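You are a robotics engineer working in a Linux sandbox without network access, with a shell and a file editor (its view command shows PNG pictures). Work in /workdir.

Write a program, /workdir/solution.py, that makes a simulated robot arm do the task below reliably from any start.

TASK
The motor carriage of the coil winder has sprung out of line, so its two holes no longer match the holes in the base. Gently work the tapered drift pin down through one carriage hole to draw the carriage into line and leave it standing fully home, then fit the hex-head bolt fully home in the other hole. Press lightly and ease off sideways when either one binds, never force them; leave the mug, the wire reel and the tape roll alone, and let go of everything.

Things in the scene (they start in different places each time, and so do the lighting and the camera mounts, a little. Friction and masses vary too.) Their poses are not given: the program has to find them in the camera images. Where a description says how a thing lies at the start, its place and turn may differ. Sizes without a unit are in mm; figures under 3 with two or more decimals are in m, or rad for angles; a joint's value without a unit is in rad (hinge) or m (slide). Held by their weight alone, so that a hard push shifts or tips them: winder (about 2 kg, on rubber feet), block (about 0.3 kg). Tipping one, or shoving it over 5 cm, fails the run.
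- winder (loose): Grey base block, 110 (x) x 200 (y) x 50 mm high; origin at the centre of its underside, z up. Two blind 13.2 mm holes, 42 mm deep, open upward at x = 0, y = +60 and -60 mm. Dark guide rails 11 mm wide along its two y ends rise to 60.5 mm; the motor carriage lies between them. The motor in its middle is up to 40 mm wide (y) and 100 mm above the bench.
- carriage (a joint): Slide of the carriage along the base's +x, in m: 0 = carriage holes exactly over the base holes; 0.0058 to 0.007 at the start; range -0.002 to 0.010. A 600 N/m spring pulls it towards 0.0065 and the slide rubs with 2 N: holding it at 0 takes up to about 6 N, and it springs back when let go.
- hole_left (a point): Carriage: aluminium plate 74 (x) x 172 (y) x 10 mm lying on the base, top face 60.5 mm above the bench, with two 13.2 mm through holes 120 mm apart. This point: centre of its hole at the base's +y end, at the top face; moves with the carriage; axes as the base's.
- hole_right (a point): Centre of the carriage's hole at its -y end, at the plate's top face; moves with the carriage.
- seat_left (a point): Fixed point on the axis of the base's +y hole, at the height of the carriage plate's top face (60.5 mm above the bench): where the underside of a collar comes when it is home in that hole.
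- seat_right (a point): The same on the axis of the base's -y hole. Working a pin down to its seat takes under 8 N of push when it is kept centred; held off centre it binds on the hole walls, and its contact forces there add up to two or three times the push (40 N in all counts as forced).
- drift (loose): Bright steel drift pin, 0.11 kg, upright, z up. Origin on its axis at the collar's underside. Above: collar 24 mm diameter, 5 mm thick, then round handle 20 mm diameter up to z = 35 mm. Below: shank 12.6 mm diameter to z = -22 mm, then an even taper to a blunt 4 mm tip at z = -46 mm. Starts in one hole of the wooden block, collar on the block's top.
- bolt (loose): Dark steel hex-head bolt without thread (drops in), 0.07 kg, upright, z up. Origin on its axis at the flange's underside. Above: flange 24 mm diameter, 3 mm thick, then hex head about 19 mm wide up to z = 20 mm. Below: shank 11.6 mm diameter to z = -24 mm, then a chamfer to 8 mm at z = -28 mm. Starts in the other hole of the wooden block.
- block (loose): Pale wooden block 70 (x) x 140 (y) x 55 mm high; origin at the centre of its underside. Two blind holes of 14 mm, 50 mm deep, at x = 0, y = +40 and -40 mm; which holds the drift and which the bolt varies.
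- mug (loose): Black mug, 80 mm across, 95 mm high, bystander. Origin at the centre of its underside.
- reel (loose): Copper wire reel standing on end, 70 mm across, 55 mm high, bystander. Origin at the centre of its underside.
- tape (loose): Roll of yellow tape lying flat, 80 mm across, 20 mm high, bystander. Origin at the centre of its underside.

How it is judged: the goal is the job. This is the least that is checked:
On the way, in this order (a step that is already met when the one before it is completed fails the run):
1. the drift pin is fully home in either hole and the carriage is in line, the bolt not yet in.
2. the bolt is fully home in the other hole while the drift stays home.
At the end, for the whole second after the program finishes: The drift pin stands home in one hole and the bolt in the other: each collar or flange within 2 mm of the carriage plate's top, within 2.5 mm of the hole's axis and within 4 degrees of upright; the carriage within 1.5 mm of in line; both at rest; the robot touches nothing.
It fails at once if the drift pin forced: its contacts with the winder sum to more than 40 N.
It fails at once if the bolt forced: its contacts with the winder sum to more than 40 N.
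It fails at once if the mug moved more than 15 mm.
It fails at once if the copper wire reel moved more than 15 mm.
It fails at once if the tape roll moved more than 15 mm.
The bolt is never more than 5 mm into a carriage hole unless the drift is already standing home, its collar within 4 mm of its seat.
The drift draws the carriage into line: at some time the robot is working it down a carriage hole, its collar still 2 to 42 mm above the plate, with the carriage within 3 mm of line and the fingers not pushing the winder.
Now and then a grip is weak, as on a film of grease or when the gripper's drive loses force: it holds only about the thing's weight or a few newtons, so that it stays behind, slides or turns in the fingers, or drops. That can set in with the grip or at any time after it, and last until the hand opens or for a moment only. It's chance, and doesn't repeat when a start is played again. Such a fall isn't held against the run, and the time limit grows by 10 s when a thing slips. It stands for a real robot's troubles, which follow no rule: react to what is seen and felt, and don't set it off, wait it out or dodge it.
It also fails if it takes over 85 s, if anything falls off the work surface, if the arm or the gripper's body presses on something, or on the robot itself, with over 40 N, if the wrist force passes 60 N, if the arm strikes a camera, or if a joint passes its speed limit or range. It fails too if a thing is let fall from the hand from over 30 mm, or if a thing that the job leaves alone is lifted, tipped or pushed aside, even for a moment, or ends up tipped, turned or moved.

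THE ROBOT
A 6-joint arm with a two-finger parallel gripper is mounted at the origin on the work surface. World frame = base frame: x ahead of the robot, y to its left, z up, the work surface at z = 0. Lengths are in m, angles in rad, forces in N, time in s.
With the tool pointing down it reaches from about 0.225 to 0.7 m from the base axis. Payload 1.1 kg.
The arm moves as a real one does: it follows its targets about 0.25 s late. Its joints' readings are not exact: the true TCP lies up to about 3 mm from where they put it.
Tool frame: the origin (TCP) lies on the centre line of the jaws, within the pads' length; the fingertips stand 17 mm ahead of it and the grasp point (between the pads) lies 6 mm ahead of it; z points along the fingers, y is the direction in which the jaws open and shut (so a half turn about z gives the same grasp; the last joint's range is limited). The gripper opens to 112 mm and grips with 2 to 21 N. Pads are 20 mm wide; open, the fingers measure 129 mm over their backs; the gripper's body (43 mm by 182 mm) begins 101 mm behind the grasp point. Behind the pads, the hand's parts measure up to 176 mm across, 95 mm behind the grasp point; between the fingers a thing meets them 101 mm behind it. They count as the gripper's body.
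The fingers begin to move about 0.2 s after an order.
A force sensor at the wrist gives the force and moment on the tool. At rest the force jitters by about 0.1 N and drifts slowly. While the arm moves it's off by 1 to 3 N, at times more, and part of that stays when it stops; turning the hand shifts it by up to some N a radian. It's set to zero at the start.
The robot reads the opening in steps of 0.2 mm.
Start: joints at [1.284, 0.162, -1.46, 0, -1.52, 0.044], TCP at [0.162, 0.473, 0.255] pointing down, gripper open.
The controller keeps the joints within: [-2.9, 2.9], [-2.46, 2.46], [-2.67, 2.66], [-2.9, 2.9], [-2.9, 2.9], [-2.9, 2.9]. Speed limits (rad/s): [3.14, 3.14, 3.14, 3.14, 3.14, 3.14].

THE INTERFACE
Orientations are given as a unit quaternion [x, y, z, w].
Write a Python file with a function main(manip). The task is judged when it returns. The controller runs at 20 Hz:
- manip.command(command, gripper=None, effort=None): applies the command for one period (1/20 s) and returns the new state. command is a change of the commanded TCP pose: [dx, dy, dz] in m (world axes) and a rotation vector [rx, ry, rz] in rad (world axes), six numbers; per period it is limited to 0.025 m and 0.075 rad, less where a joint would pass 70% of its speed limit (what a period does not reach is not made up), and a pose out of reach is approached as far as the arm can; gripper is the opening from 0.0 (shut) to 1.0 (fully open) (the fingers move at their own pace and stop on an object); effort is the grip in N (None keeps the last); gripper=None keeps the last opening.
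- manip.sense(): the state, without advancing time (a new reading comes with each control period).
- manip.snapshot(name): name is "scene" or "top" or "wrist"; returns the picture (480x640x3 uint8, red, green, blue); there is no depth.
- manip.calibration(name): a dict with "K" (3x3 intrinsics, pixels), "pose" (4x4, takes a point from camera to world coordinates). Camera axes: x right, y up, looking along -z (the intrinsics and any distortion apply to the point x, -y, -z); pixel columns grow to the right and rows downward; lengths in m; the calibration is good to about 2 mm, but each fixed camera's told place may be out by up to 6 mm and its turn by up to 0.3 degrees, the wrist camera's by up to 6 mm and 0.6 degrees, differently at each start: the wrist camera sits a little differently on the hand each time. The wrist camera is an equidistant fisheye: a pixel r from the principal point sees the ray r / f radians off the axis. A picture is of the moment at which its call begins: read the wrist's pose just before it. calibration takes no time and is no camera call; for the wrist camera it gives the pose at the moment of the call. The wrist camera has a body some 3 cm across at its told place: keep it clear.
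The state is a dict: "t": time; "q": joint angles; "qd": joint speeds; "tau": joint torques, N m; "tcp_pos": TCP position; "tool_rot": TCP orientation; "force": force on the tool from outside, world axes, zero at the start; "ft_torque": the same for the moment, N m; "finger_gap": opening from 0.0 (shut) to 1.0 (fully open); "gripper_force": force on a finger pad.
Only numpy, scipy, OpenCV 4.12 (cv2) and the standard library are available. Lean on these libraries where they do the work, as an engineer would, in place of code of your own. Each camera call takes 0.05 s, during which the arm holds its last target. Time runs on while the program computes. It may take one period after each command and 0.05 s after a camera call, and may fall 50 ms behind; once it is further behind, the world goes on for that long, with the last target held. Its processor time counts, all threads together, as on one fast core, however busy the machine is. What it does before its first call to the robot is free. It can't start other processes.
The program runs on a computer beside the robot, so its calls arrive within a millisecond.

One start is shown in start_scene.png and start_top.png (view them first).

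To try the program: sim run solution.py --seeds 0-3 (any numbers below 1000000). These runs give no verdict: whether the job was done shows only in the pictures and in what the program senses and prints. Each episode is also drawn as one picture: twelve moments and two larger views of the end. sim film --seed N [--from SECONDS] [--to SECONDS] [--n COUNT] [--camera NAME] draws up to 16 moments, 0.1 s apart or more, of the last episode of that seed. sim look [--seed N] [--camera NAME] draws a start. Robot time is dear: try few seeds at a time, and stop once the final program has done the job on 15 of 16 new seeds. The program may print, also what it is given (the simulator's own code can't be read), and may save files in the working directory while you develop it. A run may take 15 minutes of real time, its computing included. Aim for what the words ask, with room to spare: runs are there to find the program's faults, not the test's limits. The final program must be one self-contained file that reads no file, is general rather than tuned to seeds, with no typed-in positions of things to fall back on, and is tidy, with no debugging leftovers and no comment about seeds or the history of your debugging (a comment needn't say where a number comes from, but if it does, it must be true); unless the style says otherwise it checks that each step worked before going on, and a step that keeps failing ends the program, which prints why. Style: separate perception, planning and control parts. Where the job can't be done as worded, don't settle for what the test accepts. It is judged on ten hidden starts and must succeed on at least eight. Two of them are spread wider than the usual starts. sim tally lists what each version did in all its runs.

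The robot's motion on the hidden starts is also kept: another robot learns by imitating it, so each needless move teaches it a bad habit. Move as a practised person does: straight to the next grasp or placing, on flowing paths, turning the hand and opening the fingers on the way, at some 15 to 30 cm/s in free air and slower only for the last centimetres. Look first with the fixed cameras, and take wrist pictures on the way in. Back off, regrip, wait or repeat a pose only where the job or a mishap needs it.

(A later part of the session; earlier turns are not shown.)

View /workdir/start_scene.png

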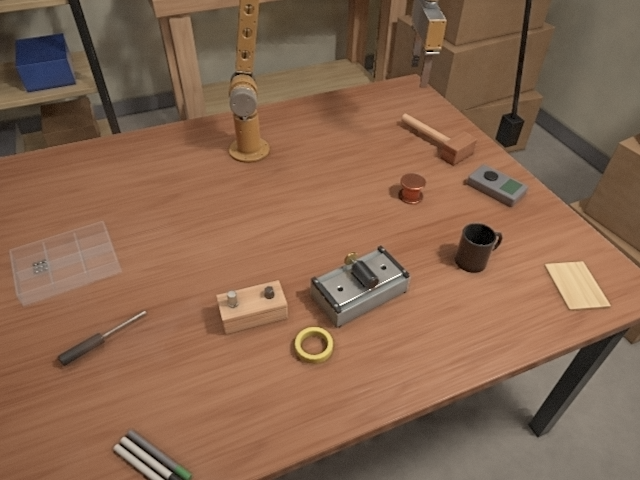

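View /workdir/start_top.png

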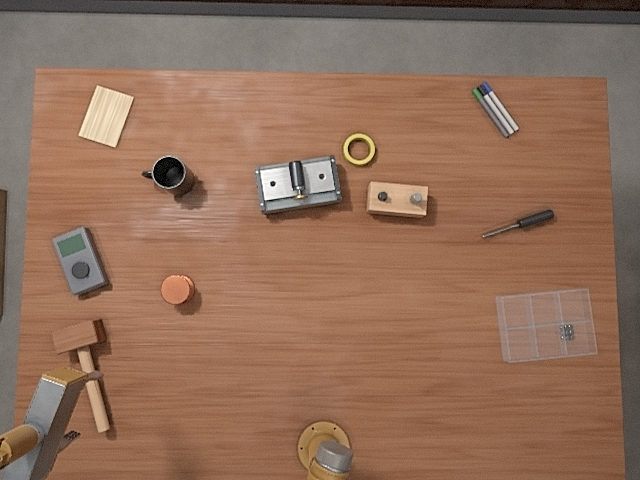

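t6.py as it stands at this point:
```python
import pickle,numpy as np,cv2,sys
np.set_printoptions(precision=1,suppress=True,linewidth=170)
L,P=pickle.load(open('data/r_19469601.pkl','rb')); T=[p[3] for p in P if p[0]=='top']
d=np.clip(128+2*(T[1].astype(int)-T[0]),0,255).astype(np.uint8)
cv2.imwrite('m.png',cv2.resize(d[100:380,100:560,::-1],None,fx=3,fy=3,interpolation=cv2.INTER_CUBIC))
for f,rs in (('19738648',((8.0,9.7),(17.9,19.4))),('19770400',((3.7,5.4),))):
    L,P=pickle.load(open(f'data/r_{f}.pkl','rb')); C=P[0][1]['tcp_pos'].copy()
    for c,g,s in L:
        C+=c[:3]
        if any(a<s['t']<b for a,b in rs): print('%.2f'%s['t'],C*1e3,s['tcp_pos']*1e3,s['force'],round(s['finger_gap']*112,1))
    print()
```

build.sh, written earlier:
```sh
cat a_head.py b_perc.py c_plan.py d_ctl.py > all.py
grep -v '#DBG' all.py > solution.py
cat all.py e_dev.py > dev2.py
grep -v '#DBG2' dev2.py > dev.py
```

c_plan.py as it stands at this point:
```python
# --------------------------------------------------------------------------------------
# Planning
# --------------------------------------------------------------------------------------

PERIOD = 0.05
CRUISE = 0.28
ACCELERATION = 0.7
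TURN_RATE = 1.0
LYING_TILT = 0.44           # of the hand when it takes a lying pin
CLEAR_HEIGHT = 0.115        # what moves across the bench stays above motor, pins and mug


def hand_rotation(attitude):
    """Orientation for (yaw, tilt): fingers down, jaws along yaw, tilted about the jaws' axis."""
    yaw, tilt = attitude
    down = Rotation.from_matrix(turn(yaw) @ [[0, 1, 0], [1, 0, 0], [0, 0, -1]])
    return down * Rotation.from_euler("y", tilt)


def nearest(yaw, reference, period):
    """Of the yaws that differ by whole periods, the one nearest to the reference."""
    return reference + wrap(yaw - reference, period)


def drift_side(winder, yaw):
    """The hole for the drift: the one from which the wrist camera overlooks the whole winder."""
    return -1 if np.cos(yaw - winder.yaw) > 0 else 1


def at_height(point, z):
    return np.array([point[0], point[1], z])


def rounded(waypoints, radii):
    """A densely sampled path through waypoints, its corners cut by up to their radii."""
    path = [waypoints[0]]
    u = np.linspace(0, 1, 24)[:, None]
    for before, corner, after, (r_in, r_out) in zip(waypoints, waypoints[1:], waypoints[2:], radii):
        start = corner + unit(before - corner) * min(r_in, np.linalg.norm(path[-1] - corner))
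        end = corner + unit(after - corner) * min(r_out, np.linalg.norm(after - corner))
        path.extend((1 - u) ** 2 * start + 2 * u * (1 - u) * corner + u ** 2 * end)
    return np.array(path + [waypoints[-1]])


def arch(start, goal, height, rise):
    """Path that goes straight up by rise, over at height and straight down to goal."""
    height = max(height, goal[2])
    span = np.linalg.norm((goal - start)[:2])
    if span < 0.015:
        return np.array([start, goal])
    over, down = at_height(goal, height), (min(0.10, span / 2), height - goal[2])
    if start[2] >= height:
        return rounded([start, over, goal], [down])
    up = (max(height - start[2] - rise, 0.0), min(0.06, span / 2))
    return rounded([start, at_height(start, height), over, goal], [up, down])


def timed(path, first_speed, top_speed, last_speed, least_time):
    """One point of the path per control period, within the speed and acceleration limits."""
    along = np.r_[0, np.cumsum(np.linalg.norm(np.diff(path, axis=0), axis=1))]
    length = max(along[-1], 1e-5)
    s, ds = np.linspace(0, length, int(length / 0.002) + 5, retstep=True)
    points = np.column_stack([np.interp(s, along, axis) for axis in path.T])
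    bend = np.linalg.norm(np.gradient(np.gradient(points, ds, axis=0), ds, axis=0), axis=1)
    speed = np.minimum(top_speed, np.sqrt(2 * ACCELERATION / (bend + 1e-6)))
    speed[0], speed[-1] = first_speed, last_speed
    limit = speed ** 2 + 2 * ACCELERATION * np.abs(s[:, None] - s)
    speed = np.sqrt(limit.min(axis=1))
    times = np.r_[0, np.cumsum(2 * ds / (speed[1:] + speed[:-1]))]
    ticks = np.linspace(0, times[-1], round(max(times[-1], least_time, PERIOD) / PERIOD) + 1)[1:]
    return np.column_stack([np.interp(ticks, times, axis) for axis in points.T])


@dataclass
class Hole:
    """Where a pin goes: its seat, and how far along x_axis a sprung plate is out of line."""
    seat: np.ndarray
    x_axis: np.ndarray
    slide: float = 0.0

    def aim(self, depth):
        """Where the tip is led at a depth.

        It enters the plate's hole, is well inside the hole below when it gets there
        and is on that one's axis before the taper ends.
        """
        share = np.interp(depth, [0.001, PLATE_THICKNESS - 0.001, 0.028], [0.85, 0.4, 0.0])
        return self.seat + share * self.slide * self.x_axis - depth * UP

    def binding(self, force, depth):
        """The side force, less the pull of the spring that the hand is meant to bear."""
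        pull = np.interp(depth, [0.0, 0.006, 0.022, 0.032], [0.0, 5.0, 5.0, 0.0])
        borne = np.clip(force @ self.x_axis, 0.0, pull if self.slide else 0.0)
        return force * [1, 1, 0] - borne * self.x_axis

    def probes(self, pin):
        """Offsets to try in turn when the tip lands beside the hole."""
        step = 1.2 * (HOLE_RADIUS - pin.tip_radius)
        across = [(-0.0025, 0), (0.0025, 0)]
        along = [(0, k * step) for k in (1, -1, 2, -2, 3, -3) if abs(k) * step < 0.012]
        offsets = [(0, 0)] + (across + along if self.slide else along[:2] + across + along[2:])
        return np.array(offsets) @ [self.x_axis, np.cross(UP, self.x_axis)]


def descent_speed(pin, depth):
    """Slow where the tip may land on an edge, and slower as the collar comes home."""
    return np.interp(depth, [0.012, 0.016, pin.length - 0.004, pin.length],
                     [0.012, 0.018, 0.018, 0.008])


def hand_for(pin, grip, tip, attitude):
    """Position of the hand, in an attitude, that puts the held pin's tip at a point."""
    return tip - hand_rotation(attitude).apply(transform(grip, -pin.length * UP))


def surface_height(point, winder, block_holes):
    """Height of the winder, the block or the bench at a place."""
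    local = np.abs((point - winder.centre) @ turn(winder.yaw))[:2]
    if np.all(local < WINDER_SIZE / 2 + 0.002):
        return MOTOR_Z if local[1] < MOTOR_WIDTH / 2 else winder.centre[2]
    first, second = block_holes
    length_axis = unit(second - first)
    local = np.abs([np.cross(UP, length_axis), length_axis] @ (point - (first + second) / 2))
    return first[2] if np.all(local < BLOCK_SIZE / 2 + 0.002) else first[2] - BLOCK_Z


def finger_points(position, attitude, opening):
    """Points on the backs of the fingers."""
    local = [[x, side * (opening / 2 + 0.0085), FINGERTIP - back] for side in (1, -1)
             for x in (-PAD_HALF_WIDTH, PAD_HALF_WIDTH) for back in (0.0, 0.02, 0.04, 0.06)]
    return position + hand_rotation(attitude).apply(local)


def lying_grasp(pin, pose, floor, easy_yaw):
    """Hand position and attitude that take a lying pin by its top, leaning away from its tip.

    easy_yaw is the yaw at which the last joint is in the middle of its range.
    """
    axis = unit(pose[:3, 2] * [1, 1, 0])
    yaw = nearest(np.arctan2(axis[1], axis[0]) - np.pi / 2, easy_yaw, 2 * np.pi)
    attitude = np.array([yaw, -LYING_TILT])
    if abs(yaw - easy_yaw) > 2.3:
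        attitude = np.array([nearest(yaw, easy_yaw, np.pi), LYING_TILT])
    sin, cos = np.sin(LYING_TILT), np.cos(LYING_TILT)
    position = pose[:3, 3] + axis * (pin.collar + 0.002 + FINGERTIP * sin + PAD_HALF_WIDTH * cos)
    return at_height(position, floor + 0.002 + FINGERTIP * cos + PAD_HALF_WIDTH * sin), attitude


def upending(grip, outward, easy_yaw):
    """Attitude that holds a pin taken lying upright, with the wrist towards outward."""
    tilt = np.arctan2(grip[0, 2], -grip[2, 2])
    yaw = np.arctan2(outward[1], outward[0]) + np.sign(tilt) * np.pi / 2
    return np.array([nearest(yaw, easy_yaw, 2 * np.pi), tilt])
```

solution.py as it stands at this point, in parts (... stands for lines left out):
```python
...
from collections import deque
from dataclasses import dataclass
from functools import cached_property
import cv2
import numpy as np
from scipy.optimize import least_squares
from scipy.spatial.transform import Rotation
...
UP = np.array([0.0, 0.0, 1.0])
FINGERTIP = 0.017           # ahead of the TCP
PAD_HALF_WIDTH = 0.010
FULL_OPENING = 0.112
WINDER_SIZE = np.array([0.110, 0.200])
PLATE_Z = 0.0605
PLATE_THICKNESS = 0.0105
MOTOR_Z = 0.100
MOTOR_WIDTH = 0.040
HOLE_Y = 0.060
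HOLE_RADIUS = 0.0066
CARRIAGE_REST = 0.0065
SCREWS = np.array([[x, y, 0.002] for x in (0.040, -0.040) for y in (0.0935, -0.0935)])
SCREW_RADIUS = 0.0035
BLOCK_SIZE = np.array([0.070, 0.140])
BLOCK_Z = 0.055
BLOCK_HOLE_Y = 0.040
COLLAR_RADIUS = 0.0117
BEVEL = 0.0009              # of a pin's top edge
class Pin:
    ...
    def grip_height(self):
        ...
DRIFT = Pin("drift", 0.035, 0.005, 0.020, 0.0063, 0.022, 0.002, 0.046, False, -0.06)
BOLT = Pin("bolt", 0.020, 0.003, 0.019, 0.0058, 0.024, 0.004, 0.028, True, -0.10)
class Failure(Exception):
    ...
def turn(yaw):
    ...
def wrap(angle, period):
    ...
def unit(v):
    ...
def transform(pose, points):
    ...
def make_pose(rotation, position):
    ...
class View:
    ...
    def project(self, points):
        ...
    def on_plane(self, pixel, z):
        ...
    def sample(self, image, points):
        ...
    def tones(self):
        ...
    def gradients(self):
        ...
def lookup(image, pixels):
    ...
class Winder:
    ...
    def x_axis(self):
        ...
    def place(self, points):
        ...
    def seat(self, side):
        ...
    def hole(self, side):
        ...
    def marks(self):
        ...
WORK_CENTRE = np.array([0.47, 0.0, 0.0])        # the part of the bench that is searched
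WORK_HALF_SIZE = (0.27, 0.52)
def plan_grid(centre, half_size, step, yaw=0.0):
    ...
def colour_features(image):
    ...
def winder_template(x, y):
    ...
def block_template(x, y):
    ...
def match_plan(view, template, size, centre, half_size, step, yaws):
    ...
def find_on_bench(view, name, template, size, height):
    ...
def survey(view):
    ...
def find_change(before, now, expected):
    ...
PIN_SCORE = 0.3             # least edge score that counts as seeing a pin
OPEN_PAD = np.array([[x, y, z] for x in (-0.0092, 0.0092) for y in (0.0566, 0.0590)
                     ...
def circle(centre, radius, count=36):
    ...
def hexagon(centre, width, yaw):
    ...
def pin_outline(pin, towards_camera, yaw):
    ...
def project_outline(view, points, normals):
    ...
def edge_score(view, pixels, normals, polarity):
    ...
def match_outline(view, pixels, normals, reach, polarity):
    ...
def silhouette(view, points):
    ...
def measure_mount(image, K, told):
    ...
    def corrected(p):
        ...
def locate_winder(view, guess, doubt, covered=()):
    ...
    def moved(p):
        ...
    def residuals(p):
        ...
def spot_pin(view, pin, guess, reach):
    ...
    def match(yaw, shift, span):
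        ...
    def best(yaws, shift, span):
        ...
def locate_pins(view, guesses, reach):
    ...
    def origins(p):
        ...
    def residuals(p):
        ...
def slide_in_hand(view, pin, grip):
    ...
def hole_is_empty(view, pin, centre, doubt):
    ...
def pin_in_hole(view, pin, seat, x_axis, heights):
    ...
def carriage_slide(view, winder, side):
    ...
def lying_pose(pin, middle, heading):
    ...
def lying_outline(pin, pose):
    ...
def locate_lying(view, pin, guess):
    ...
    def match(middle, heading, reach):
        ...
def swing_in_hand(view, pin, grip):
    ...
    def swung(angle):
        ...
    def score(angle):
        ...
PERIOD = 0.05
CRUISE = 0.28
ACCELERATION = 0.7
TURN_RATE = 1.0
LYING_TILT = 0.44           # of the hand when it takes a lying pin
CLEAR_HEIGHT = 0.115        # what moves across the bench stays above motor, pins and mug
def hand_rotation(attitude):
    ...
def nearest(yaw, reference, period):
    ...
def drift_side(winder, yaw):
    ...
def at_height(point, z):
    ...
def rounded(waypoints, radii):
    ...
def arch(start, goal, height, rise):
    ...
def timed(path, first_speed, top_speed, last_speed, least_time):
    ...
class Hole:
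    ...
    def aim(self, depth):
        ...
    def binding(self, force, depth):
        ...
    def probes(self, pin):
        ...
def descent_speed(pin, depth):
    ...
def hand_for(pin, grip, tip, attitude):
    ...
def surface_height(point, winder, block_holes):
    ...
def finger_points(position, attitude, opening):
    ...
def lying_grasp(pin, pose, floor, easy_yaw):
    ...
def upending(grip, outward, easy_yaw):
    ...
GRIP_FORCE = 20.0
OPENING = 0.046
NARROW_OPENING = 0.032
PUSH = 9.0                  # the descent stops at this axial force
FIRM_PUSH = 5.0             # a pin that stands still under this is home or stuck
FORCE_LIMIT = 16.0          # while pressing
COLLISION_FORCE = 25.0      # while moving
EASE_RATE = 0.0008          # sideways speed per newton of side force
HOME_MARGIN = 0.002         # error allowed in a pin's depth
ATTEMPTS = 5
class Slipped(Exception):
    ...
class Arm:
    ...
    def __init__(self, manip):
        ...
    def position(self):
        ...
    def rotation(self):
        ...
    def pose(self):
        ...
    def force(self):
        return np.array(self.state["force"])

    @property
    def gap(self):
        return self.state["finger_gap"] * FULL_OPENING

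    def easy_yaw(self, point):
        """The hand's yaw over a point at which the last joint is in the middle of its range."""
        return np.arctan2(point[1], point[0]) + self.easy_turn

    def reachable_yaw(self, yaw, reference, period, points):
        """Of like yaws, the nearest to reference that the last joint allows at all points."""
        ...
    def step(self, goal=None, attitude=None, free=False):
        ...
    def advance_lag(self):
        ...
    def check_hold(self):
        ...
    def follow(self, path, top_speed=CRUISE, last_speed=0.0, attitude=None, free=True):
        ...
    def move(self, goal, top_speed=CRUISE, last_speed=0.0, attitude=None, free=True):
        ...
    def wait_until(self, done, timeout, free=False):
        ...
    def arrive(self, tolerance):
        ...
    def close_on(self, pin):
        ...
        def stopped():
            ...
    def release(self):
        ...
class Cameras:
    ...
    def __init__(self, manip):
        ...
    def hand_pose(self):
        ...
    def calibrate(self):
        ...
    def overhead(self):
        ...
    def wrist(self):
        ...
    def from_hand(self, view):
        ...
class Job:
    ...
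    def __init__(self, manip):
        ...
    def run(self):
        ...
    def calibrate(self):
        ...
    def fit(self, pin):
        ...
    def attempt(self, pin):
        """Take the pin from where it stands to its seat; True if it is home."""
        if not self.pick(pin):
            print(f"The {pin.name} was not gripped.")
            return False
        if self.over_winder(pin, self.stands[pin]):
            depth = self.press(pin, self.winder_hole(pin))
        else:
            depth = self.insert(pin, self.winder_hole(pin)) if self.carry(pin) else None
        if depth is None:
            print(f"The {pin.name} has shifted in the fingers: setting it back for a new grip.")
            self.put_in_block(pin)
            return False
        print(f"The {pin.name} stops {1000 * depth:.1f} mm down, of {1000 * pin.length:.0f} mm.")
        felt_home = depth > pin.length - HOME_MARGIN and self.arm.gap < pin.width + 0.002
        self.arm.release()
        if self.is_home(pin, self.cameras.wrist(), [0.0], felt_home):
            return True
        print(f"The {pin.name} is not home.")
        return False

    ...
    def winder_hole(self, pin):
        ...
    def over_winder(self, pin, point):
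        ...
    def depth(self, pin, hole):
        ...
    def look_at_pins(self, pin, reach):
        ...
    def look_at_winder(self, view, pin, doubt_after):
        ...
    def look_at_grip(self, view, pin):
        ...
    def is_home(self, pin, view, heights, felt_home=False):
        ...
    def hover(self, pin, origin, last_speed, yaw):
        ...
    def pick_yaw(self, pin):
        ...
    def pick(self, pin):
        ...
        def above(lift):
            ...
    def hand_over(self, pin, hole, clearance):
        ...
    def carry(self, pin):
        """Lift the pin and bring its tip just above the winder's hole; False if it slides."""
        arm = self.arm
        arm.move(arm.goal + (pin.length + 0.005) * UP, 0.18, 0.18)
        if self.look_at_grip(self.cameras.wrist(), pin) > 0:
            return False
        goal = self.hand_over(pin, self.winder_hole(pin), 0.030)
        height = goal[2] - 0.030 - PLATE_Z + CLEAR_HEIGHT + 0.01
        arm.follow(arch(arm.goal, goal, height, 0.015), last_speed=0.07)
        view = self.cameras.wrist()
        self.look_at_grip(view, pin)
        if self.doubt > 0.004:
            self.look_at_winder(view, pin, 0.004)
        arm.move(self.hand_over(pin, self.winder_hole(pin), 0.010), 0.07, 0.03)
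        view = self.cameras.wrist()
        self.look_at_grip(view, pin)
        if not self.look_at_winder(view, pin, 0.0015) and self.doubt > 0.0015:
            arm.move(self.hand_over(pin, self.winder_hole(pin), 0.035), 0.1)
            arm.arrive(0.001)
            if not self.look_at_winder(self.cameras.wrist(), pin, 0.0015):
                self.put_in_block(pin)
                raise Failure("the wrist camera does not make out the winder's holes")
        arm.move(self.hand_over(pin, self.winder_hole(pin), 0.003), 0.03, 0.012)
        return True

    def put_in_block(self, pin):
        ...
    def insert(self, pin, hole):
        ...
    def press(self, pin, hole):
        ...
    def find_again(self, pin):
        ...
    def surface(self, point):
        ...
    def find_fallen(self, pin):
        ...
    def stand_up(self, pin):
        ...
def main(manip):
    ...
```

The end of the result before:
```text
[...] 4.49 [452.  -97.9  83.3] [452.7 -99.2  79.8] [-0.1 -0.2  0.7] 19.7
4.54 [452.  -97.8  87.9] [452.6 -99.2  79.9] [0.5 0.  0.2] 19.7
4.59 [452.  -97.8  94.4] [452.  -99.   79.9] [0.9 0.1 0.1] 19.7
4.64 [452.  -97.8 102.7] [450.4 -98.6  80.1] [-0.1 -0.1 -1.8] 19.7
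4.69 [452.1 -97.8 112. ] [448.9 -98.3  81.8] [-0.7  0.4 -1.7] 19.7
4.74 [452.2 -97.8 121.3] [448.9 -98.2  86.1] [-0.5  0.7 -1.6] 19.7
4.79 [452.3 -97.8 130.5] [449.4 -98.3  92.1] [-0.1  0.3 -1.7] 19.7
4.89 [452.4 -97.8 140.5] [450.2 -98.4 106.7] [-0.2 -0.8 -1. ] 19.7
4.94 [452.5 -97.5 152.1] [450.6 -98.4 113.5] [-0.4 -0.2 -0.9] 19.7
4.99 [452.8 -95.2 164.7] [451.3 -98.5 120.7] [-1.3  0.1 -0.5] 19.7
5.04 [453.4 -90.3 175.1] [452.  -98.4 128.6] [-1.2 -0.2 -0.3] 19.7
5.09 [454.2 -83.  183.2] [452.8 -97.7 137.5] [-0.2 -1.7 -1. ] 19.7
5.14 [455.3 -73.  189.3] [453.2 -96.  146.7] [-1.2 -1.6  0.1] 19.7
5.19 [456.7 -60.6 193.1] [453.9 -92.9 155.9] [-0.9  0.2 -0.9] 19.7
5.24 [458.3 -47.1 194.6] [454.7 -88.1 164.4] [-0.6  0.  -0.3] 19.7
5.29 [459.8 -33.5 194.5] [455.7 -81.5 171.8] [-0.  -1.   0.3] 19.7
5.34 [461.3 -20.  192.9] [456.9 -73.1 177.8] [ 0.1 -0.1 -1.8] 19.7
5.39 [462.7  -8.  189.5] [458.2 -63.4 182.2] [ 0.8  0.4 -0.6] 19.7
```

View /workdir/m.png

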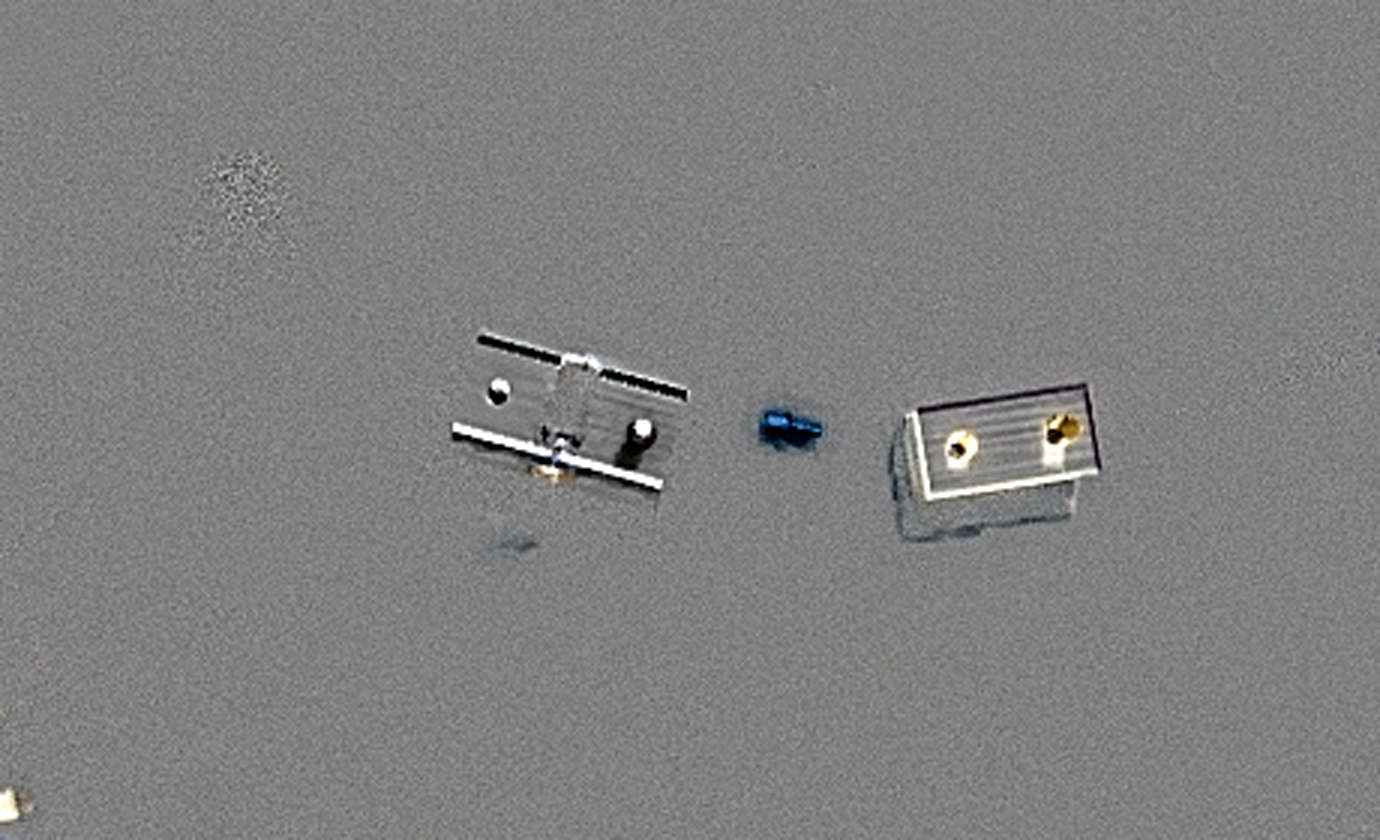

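```bash
cd /workdir; cp solution.py v18.py; python3 - <<'E'
s=open('d_ctl.py').read()
a='''        arm.move(arm.goal + (pin.length + 0.005) * UP, 0.18, 0.18)
'''
assert a in s
s=s.replace(a,'''        arm.move(arm.goal + 0.008 * UP, 0.025, 0.025)       # a brisk start drags the block
        arm.move(arm.goal + (pin.length - 0.003) * UP, 0.18, 0.18)
''')
open('d_ctl.py','w').write(s)
E
sh build.sh; sim run dev.py --seeds 25-26 | grep -E "seed|data|Done|grip"; sim tally | tail -1
cat > t6.py <<'E'
import pickle,numpy as np,glob,os
np.set_printoptions(precision=1,suppress=True,linewidth=200)
for f in sorted(glob.glob('data/r_*'),key=os.path.getmtime)[-2:]:
    L,P=pickle.load(open(f,'rb')); k=[i for i in range(1,len(L)) if L[i][2]['gripper_force']>10>=L[i-1][2]['gripper_force']]
    for i in k:
        p=np.array([l[2]['tcp_pos'] for l in L[i+2:i+24]])*1e3; print(np.hypot(p[:,0],p[:,1])-np.hypot(*p[0,:2])); print('  z',p[:,2]-p[0,2])
E
python3 t6.py
```

```text
seed 25: ran (22.57 s, 0.32 s of it while the program computed)
    drift grip 4.5667 [-0.06  0.55 24.45] 19.7
    bolt grip 14.1667 [ 0.19  0.26 22.69] 18.5
    Done: the drift and the bolt are home and the carriage is in line.
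    data/r_20676955.pkl
seed 26: ran (23.26 s, 0.26 s of it while the program computed)
    drift grip 5.2083 [ 0.32 -0.32 24.35] 19.7
    bolt grip 15.2083 [-0.17  0.04 22.22] 18.5
    Done: the drift and the bolt are home and the carriage is in line.
    data/r_20685725.pkl
seed 25 drawn, picture: /workdir/pics/film_58_25.png
seed 26 drawn, picture: /workdir/pics/film_58_26.png
The program as it stands hasn't run.
[ 0.   0.   0.  -0.  -0.5 -1.1 -1.8 -2.9 -3.2 -3.1 -2.8 -2.3 -2.  -2.  -1.2 -0.4  0.4  1.2  1.5  1.5  1.4  1.2]
  z [ 0.  -0.   0.   0.   0.   0.   0.   0.2  1.1  2.9  5.3  8.6 12.9 18.2 30.9 36.9 43.3 50.7 59.1 68.1 77.2 85.7]
[ 0.   0.   0.   0.   0.   0.  -0.7 -1.3 -1.6 -1.6 -1.6 -1.5 -0.7 -0.2 -0.2 -0.2 -0.1 -0.1 -0.5 -1.3 -2.6 -4.1]
  z [ 0.   0.   0.   0.   0.   0.   0.   0.5  1.6  3.4  5.8  8.9 17.6 22.2 27.6 34.  41.8 50.4 59.4 68.  75.7 82.1]
[ 0.   0.  -0.  -0.1 -0.3 -0.9 -1.4 -2.1 -2.8 -3.1 -3.  -2.8 -2.2 -1.7 -1.5 -0.9 -0.3  0.4  1.   0.5 -0.3 -1.7]
  z [ 0.   0.   0.   0.   0.   0.   0.   0.   0.2  1.4  3.8  7.2 11.7 17.2 30.5 36.8 43.2 50.5 58.9 68.  77.1 85.7]
[ 0.   0.   0.   0.   0.  -0.  -0.7 -1.3 -2.1 -2.1 -2.1 -1.9 -1.  -0.5 -0.5 -0.4 -0.4 -0.6 -1.3 -2.6 -4.6 -7. ]
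  z [ 0.   0.   0.   0.   0.   0.   0.   0.1  0.7  2.4  4.8  8.1 17.1 22.  27.3 33.9 41.7 50.3 59.  67.3 74.7 80.7]
```

```bash
cd /workdir; python3 - <<'E'
s=open('d_ctl.py').read()
a='''        arm.move(arm.goal + 0.008 * UP, 0.025, 0.025)       # a brisk start drags the block
        arm.move(arm.goal + (pin.length - 0.003) * UP, 0.18, 0.18)
'''
assert a in s
s=s.replace(a,'''        arm.follow(drawing_out(arm.goal, pin.length + 0.005), 0.18, 0.18, free=False)
''')
open('d_ctl.py','w').write(s)
s=open('c_plan.py').read()
s=s.replace('def timed(','''def drawing_out(start, rise):
    """Path that lifts a pin straight out of its hole.

    Joint friction pulls the hand towards the base as it starts upward, which would drag
    the block, so the path leads outward at first.
    """
    heights = np.linspace(0.0, rise, 30)
    lead = np.interp(heights, [0.0, 0.004, 0.015, 0.035], [0.0, 0.003, 0.003, 0.0])
    return start + np.outer(heights, UP) + np.outer(lead, unit(start * [1, 1, 0]))


def timed(''')
open('c_plan.py','w').write(s)
E
sh build.sh; sim run dev.py --seeds 25-26 | grep -E "seed|data|Done|grip"; sim tally | tail -3; python3 t6.py
```

```text
seed 25: ran (22.12 s, 0.33 s of it while the program computed)
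    drift grip 4.575 [ 0.06  0.44 24.43] 19.7
    bolt grip 14.075 [-0.3   0.05 22.85] 18.5
    Done: the drift and the bolt are home and the carriage is in line.
    data/r_20728266.pkl
seed 26: ran (26.24 s, 0.34 s of it while the program computed)
    drift grip 5.2917 [ 0.32 -0.42 24.34] 19.7
    bolt grip 14.7417 [-0.05  0.04 22.34] 18.5
    bolt grip 18.4917 [ 0.14 -0.02 22.79] 18.5
    Done: the drift and the bolt are home and the carriage is in line.
    data/r_20750984.pkl
seed 25 drawn, picture: /workdir/pics/film_60_25.png
seed 26 drawn, picture: /workdir/pics/film_60_26.png
version 21, dev.py: 2 runs, on seeds 25-26; peak wrist force 7 N, highest fall 0 mm, largest shift of a thing to be left alone 4 mm
version 22, dev.py: 2 runs, on seeds 25-26; peak wrist force 6 N, highest fall 0 mm, largest shift of a thing to be left alone 2 mm
The program as it stands hasn't run.
[ 0.   0.  -0.  -0.3 -1.5 -1.6 -1.6 -1.5 -0.5 -0.3 -0.5 -0.6 -0.6 -0.5 -0.5 -0.6 -0.8 -1.  -1.1 -1.1 -0.8 -0.7]
  z [  0.   -0.   -0.    0.    0.6   2.3   6.2  11.9  26.3  33.3  40.5  48.5  57.4  66.8  76.   84.5  91.9  97.9 102.3 105.1 106.4 106.5]
[  0.   -0.    0.    0.   -0.1  -0.4  -0.3   0.2   0.2   0.2   0.3   0.1  -0.5  -1.5  -2.9  -4.5  -6.4  -8.2  -9.9 -11.3 -12.1 -12.7]
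  z [ 0.  -0.  -0.   0.   0.6  2.7 12.1 17.9 24.5 32.3 41.  50.3 59.5 68.2 75.7 81.9 86.7 90.2 92.7 94.9 96.5 97.6]
[  0.    0.   -0.   -0.2  -1.3  -1.5  -1.5  -1.4  -1.   -0.4  -0.4  -0.4  -0.6  -1.1  -2.   -3.5  -5.5  -8.1 -10.7 -12.9 -15.  -17.6]
  z [  0.   -0.   -0.    0.    0.4   2.2   5.1  10.3  25.2  32.6  40.2  48.5  57.6  67.   76.3  84.9  92.5  98.7 104.2 108.9 111.9 113.9]
[ 0.   0.  -0.  -0.  -0.4 -0.5 -0.4 -0.2  0.1  0.2  0.4  0.7  0.6  0.3 -0.1 -0.4 -0.6 -0.8 -0.9 -1.  -1.  -1. ]
  z [ 0.  -0.  -0.1 -0.3  0.7  2.7 11.4 17.3 24.  32.  40.4 47.7 53.4 57.5 60.5 62.5 63.9 64.9 65.6 66.2 66.5 66.8]
[  0.   -0.3  -0.6  -1.2  -1.8  -1.9  -1.8  -1.7  -1.6  -1.5  -1.4  -1.8  -2.7  -4.2  -6.2  -8.7 -11.2 -13.2 -15.1 -17.9 -20.7 -23.1]
  z [ 0.  -0.  -0.   0.   0.7  2.6 11.1 16.8 23.5 31.4 40.3 49.6 58.7 67.1 74.4 80.5 85.9 90.4 93.3 95.1 96.3 97.2]
```

```bash
cd /workdir; cat > t7.py <<'E'
import pickle,numpy as np,cv2
np.set_printoptions(precision=1,suppress=True,linewidth=200)
R=[]
for f,a,b in(('20750984',14.5,16.2),('19830429',14.3,15.8)):
    L,P=pickle.load(open(f'data/r_{f}.pkl','rb'))
    for c,g,s in L:
        if a<s['t']<b: print('%.2f'%s['t'],s['tcp_pos']*1e3,s['force'],round(s['finger_gap']*112,1),round(s['gripper_force'],1),g)
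    R.append(np.hstack([cv2.resize(P[i][3][225:345,320:430,::-1],None,fx=3,fy=3,interpolation=cv2.INTER_CUBIC) for i in (10,11,12,13,16)]))
cv2.imwrite('m.png',np.vstack(R))
E
python3 t7.py
```

View /workdir/m.png

```text
14.54 [ 532.  -204.2   77.4] [-0.   0.2 -0.4] 37.7 0.0 0.0
14.59 [ 532.  -204.2   77.3] [-0.2  0.2 -0.2] 31.4 0.0 0.0
14.64 [ 532.  -204.1   77.3] [-0.1 -0.  -0.3] 24.9 0.0 0.0
14.69 [ 532.2 -204.1   77.2] [-0.3 -0.7 -0.6] 18.5 19.9 0.0
14.74 [ 532.2 -204.1   77.2] [ 0.1  0.  -0.3] 18.5 20.0 0.0
14.84 [ 532.2 -204.1   77.2] [ 0.1 -0.2 -0.1] 18.5 20.0 0.0
14.89 [ 532.2 -204.1   77.2] [ 0.   0.1 -0.1] 18.5 14.9 0.0
14.94 [ 532.2 -204.1   77.2] [-0.  -0.4  0. ] 18.9 3.2 0.0
14.99 [ 532.2 -204.1   77. ] [ 0.3  0.1 -0.7] 18.9 2.3 0.0
15.04 [ 531.9 -203.9   77.9] [ 0.3 -0.4 -0.8] 18.9 2.3 0.0
15.09 [ 531.8 -203.9   80. ] [ 0.2 -0.2 -1.1] 18.9 2.2 0.0
15.19 [ 531.8 -204.    88.7] [-0.4  0.6  0.1] 18.7 2.2 0.0
15.24 [ 532.  -204.1   94.5] [-0.1  0.6 -0.9] 13.2 0.0 0.0
15.29 [ 532.3 -204.1  101.3] [ 0.2 -0.3 -1.5] 4.6 0.0 0.0
15.34 [ 532.4 -204.   109.3] [-0.1 -0.4 -0.9] 1.7 0.0 0.4107142857142857
15.39 [ 532.8 -203.6  117.6] [0.8 0.  0.9] 0.5 0.0 0.4107142857142857
15.44 [ 533.3 -203.2  124.9] [0.8 0.  0.6] 0.5 0.0 0.4107142857142857
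15.49 [ 533.4 -202.6  130.6] [0.7 0.4 1.6] 0.5 0.0 0.4107142857142857
15.54 [ 533.3 -202.   134.8] [ 0.1 -0.3  0.8] 3.4 0.0 0.4107142857142857
15.59 [ 533.2 -201.4  137.7] [-0.   0.   0.2] 8.9 0.0 0.4107142857142857
15.64 [ 533.  -200.9  139.7] [-0.1 -0.1 -0. ] 15.1 0.0 0.4107142857142857
15.69 [ 533.  -200.3  141.2] [0.1 0.4 0.5] 21.6 0.0 0.4107142857142857
15.74 [ 532.9 -199.9  142.2] [0.  0.  0.2] 28.3 0.0 0.4107142857142857
15.79 [ 533.  -199.5  142.9] [-0.2 -0.5 -0.3] 35.0 0.0 0.4107142857142857
15.84 [ 533.  -199.2  143.4] [-0.   0.  -0.2] 41.5 0.0 0.4107142857142857
15.89 [ 533.1 -199.   143.8] [-0.1  0.1 -0.2] 44.4 0.0 0.4107142857142857
15.94 [ 533.1 -198.8  144. ] [ 0.1  0.4 -0.3] 45.3 0.0 0.4107142857142857
15.99 [ 533.1 -199.   144. ] [ 0.1  0.8 -0.4] 45.8 0.0 0.4107142857142857
16.04 [ 532.9 -199.5  144. ] [ 0.4  0.6 -0.2] 45.8 0.0 0.4107142857142857
16.09 [ 532.8 -200.2  144. ] [ 0.1 -0.2 -0.2] 46.1 0.0 0.4107142857142857
16.14 [ 532.8 -201.2  143.9] [-0.   0.2 -0.1] 46.1 0.0 0.4107142857142857
16.19 [ 533.2 -202.2  143. ] [-0.2 -0.1  0. ] 46.1 0.0 0.4107142857142857
14.34 [ 531.2 -202.9   77.2] [ 0.3  0.4 -0.6] 31.4 0.0 0.0
14.39 [ 531.2 -202.9   77.2] [ 0.3  0.4 -0.4] 24.9 0.0 0.0
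14.44 [ 531.5 -202.9   77.1] [-0.4 -0.3 -0.5] 18.5 19.9 0.0
14.49 [ 531.5 -202.9   77.1] [ 0. -0. -0.] 18.5 20.0 0.0
14.59 [ 531.5 -202.9   77.1] [ 0.   0.2 -0.2] 18.5 20.0 0.0
14.64 [ 531.5 -202.9   77.1] [ 0.   0.1 -0.2] 18.5 14.9 0.0
14.69 [ 531.5 -202.9   77.1] [ 0.3  0.1 -0.4] 18.7 5.4 0.0
14.74 [ 531.5 -202.9   77.1] [ 0.1  0.2 -0.5] 18.9 4.8 0.0
14.79 [ 530.6 -202.4   77.3] [ 0.9  0.1 -1.1] 18.9 4.7 0.0
14.84 [ 529.5 -201.7   79. ] [ 0.1 -1.1 -1.4] 18.7 4.7 0.0
14.94 [ 529.5 -200.5   88.7] [-0.2 -1.3 -0.7] 18.5 4.7 0.0
14.99 [ 530.1 -200.3   94.7] [ 0.2 -0.1 -0.6] 12.2 0.0 0.0
15.04 [ 530.8 -200.2  101.6] [ 0.4 -0.7 -0.4] 4.3 0.0 0.0
15.09 [ 531.7 -200.3  109.5] [ 0.5 -0.  -0.7] 1.4 0.0 0.4107142857142857
15.14 [ 532.5 -200.3  117.8] [ 0.1 -0.5  1. ] 0.5 0.0 0.4107142857142857
15.19 [ 532.8 -200.3  125. ] [-0.4  0.7  1. ] 0.5 0.0 0.4107142857142857
15.24 [ 532.7 -200.3  130.6] [ 0.   0.6 -0.1] 0.5 0.0 0.4107142857142857
15.29 [ 532.5 -200.2  134.6] [ 0.1 -0.2 -0.6] 3.4 0.0 0.4107142857142857
15.34 [ 532.2 -200.1  137.4] [-0.  -0.  -0.3] 8.9 0.0 0.4107142857142857
15.39 [ 531.9 -200.   139.4] [0.3 0.3 0.4] 15.1 0.0 0.4107142857142857
15.44 [ 531.7 -200.   140.7] [0.1 0.3 0. ] 21.6 0.0 0.4107142857142857
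15.49 [ 531.6 -199.9  141.7] [0.1 0.4 0.5] 28.3 0.0 0.4107142857142857
15.54 [ 531.5 -199.9  142.4] [-0.1  0.   0. ] 35.0 0.0 0.4107142857142857
15.59 [ 531.4 -199.8  142.9] [-0.2  0.3 -0.1] 41.5 0.0 0.4107142857142857
15.64 [ 531.4 -199.8  143.2] [-0.2  0.2 -0.2] 44.4 0.0 0.4107142857142857
15.69 [ 531.4 -199.8  143.5] [-0.   0.5  0.2] 45.3 0.0 0.4107142857142857
15.74 [ 531.4 -199.9  143.4] [-0.1  0.2 -0. ] 45.8 0.0 0.4107142857142857
15.79 [ 531.4 -200.   143.4] [-0.2  0.  -0.2] 45.8 0.0 0.4107142857142857
```

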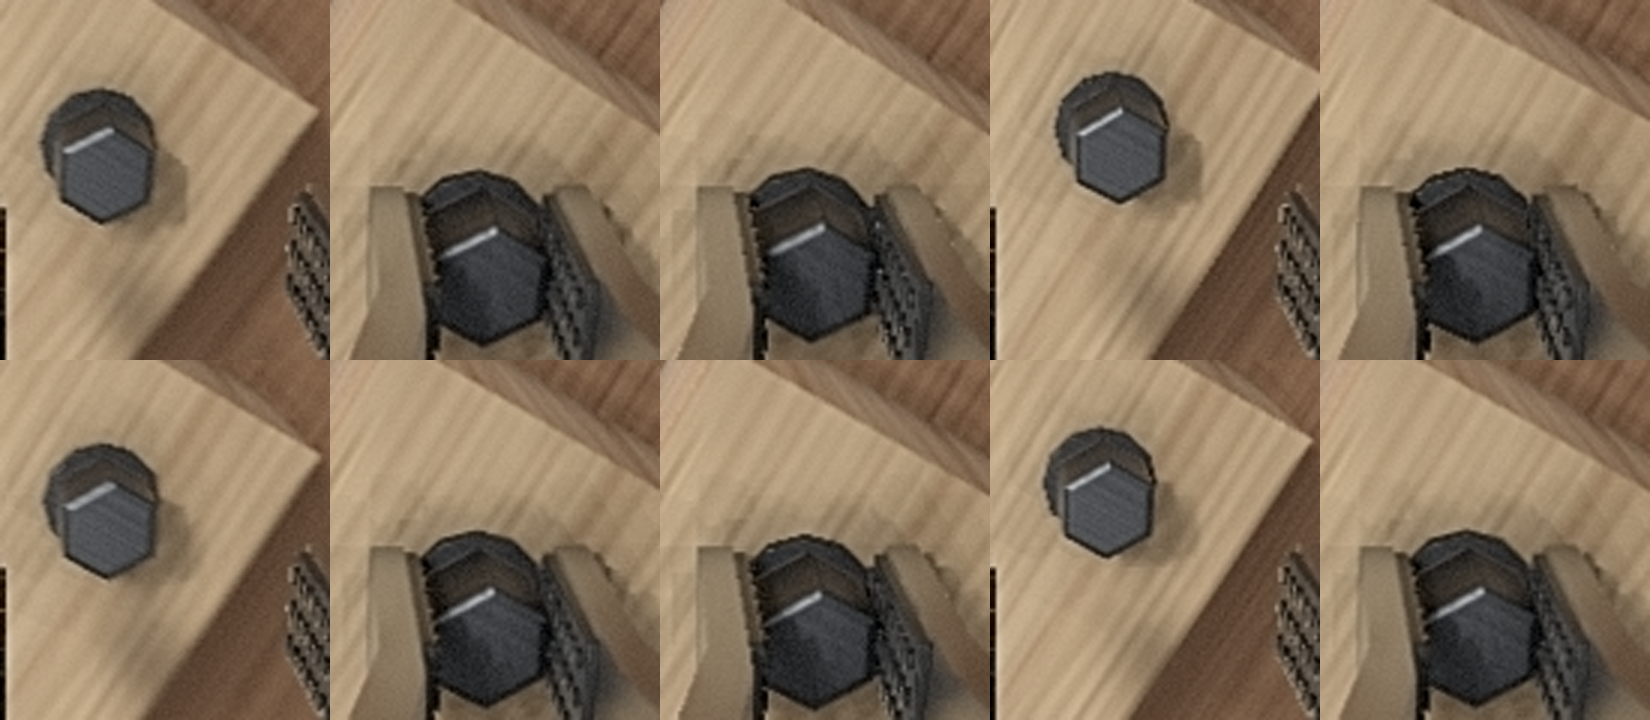

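```bash
cd /workdir; python3 - <<'E'
def rep(s,a,b):
    assert s.count(a)==1,(s.count(a),a); return s.replace(a,b)
s=open('d_ctl.py').read()
s=rep(s,"        if self.look_at_grip(self.cameras.wrist(), pin) > 0:\n","        if self.look_at_grip(self.cameras.wrist(), pin) > 0 or arm.pad_force < GRIP_FORCE / 2:\n")
s=rep(s,"    def easy_yaw(self","""    @property
    def pad_force(self):
        return self.state["gripper_force"]

    def easy_yaw(self""")
s=rep(s,"just above the winder's hole; False if it slides.","just above the winder's hole; False if ill held.")
s=rep(s,"has shifted in the fingers: setting","is not well held: setting")
s=rep(s,'''        print(f"The {pin.name} stops {1000 * depth:.1f} mm down, of {1000 * pin.length:.0f} mm.")''','''        print(f"The {pin.name} stops {1000 * depth:.1f} mm down, of {1000 * pin.length:.0f} mm.")''')
open('d_ctl.py','w').write(s)
E
sh build.sh; awk 'length>100' solution.py; sim run solution.py --seeds 400-407 | grep -vE "drawn|printed"
```

```text
seed 400: ran (23.38 s, 0.33 s of it while the program computed)
  peaks (forces smoothed over 0.04 s; joint_speed as a share of its limit): {'wrist_N': 6.64, 'joint_speed': 0.28}
    The drift stops 47.0 mm down, of 46 mm.
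    The carriage is seen 1.1 mm from line.
    The bolt stops 29.0 mm down, of 28 mm.
    Done: the drift and the bolt are home and the carriage is in line.
seed 401: ran (22.54 s, 0.34 s of it while the program computed)
  peaks (forces smoothed over 0.04 s; joint_speed as a share of its limit): {'wrist_N': 6.37, 'joint_speed': 0.35}
    The drift stops 46.0 mm down, of 46 mm.
    The carriage is seen 0.7 mm from line.
    The bolt stops 28.1 mm down, of 28 mm.
    Done: the drift and the bolt are home and the carriage is in line.
seed 402: ran (24.35 s, 0.35 s of it while the program computed)
  peaks (forces smoothed over 0.04 s; joint_speed as a share of its limit): {'wrist_N': 6.97, 'joint_speed': 0.32}
    The drift stops 47.3 mm down, of 46 mm.
    The carriage is seen 1.1 mm from line.
    The bolt stops 28.7 mm down, of 28 mm.
    Done: the drift and the bolt are home and the carriage is in line.
seed 403: ran (22.99 s, 0.34 s of it while the program computed)
  peaks (forces smoothed over 0.04 s; joint_speed as a share of its limit): {'wrist_N': 6.83, 'joint_speed': 0.35}
    The drift stops 45.3 mm down, of 46 mm.
    The carriage is seen 0.7 mm from line.
    The bolt stops 27.3 mm down, of 28 mm.
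    Done: the drift and the bolt are home and the carriage is in line.
seed 404: ran (23.09 s, 0.19 s of it while the program computed)
  peaks (forces smoothed over 0.04 s; joint_speed as a share of its limit): {'wrist_N': 7.52, 'joint_speed': 0.32}
    The drift stops 46.4 mm down, of 46 mm.
    The carriage is seen 0.7 mm from line.
    The bolt stops 28.6 mm down, of 28 mm.
    Done: the drift and the bolt are home and the carriage is in line.
seed 405: ran (23.28 s, 0.38 s of it while the program computed)
  peaks (forces smoothed over 0.04 s; joint_speed as a share of its limit): {'wrist_N': 6.79, 'joint_speed': 0.34}
    The drift stops 45.3 mm down, of 46 mm.
    The carriage is seen 0.4 mm from line.
    The bolt stops 28.4 mm down, of 28 mm.
    Done: the drift and the bolt are home and the carriage is in line.
seed 406: ran (21.92 s, 0.32 s of it while the program computed)
  peaks (forces smoothed over 0.04 s; joint_speed as a share of its limit): {'wrist_N': 6.96, 'joint_speed': 0.29}
    The drift stops 45.0 mm down, of 46 mm.
    The carriage is seen 0.5 mm from line.
    The bolt stops 27.4 mm down, of 28 mm.
    Done: the drift and the bolt are home and the carriage is in line.
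seed 407: ran (22.53 s, 0.33 s of it while the program computed)
  peaks (forces smoothed over 0.04 s; joint_speed as a share of its limit): {'wrist_N': 6.96, 'joint_speed': 0.29}
    The drift stops 46.4 mm down, of 46 mm.
    The carriage is seen 0.7 mm from line.
    The bolt stops 28.8 mm down, of 28 mm.
    Done: the drift and the bolt are home and the carriage is in line.
8 run
```

```bash
cd /workdir; sim run solution.py --seeds 408-415 | grep -vE "drawn|printed"; sim tally solution.py | tail -1; python3 -c "
import cv2,numpy as np,glob
F=[glob.glob(f'pics/film_*_{s}.png')[0] for s in range(400,416)]
I=[np.hstack([cv2.imread(f)[675+170:675+400,230:450],cv2.imread(f)[675+90:675+320,800:1060]]) for f in F]
cv2.imwrite('m.png',np.vstack([np.hstack(I[i:i+4]) for i in range(0,16,4)]))"; grep -nE "DBG|seed" solution.py
```

View /workdir/m.png

```text
seed 408: ran (22.7 s, 0.35 s of it while the program computed)
  peaks (forces smoothed over 0.04 s; joint_speed as a share of its limit): {'wrist_N': 6.3, 'joint_speed': 0.27}
    The drift stops 46.8 mm down, of 46 mm.
    The carriage is seen 1.3 mm from line.
    The bolt stops 29.0 mm down, of 28 mm.
    Done: the drift and the bolt are home and the carriage is in line.
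seed 409: ran (23.26 s, 0.31 s of it while the program computed)
  peaks (forces smoothed over 0.04 s; joint_speed as a share of its limit): {'wrist_N': 7.89, 'joint_speed': 0.36}
    The drift stops 46.8 mm down, of 46 mm.
    The carriage is seen 0.5 mm from line.
    The bolt stops 29.1 mm down, of 28 mm.
    Done: the drift and the bolt are home and the carriage is in line.
seed 410: ran (23.63 s, 0.33 s of it while the program computed)
  peaks (forces smoothed over 0.04 s; joint_speed as a share of its limit): {'wrist_N': 7.12, 'joint_speed': 0.27}
    The drift stops 48.1 mm down, of 46 mm.
    The carriage is seen 0.7 mm from line.
    The bolt stops 29.3 mm down, of 28 mm.
    Done: the drift and the bolt are home and the carriage is in line.
seed 411: ran (23.07 s, 0.27 s of it while the program computed)
  peaks (forces smoothed over 0.04 s; joint_speed as a share of its limit): {'wrist_N': 6.69, 'joint_speed': 0.35}
    The drift stops 44.2 mm down, of 46 mm.
    The carriage is seen 1.0 mm from line.
    The bolt stops 27.3 mm down, of 28 mm.
    Done: the drift and the bolt are home and the carriage is in line.
seed 412: ran (22.95 s, 0.35 s of it while the program computed)
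  peaks (forces smoothed over 0.04 s; joint_speed as a share of its limit): {'wrist_N': 6.09, 'joint_speed': 0.23}
    The drift stops 47.1 mm down, of 46 mm.
    The carriage is seen 1.6 mm from line.
    The bolt stops 28.2 mm down, of 28 mm.
    Done: the drift and the bolt are home and the carriage is in line.
seed 413: ran (23.42 s, 0.33 s of it while the program computed)
  peaks (forces smoothed over 0.04 s; joint_speed as a share of its limit): {'wrist_N': 6.55, 'joint_speed': 0.23}
    The drift stops 45.9 mm down, of 46 mm.
    The bolt stops 28.0 mm down, of 28 mm.
    Done: the drift and the bolt are home and the carriage is in line.
seed 414: ran (23.03 s, 0.33 s of it while the program computed)
  peaks (forces smoothed over 0.04 s; joint_speed as a share of its limit): {'wrist_N': 7.99, 'joint_speed': 0.34}
    The drift stops 47.6 mm down, of 46 mm.
    The carriage is seen 0.6 mm from line.
    The bolt stops 29.2 mm down, of 28 mm.
    Done: the drift and the bolt are home and the carriage is in line.
seed 415: ran (23.22 s, 0.33 s of it while the program computed)
  peaks (forces smoothed over 0.04 s; joint_speed as a share of its limit): {'wrist_N': 6.23, 'joint_speed': 0.31}
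    The drift stops 46.2 mm down, of 46 mm.
    The carriage is seen 0.8 mm from line.
    The bolt stops 28.3 mm down, of 28 mm.
    Done: the drift and the bolt are home and the carriage is in line.
8 run
version 23, solution.py as it stands: 16 runs, on seeds 400-415; peak wrist force 8 N, highest fall 0 mm, largest shift of a thing to be left alone 2 mm
```

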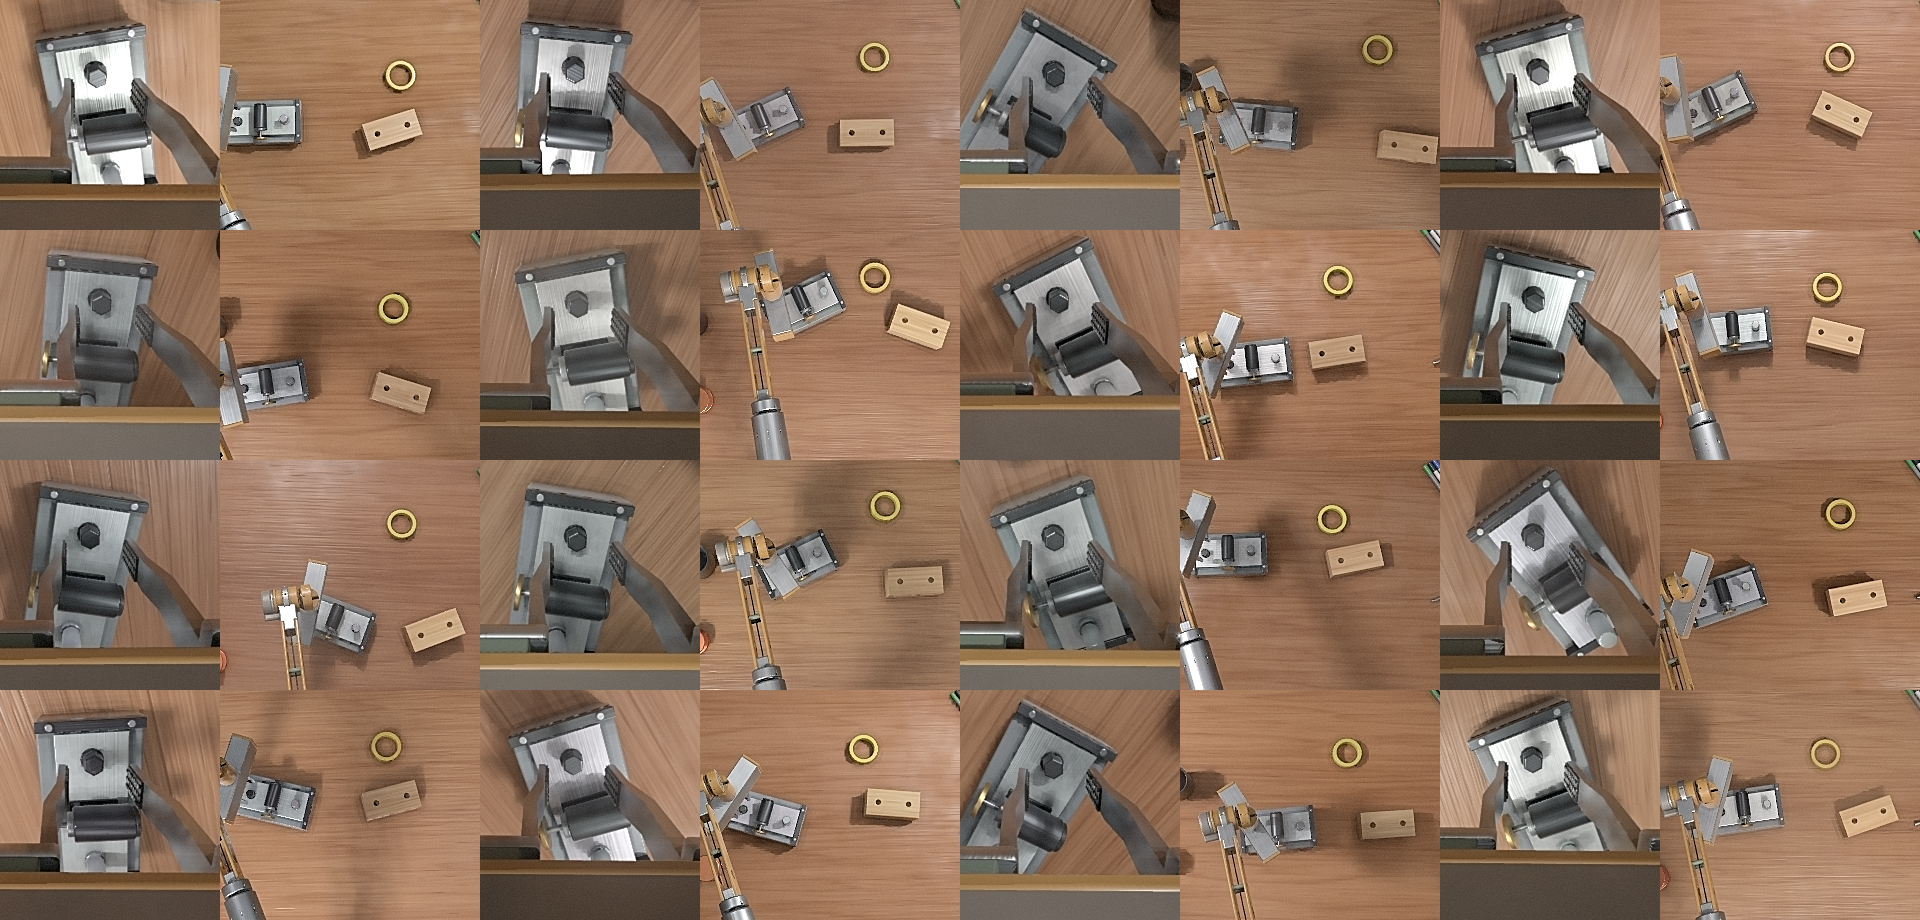

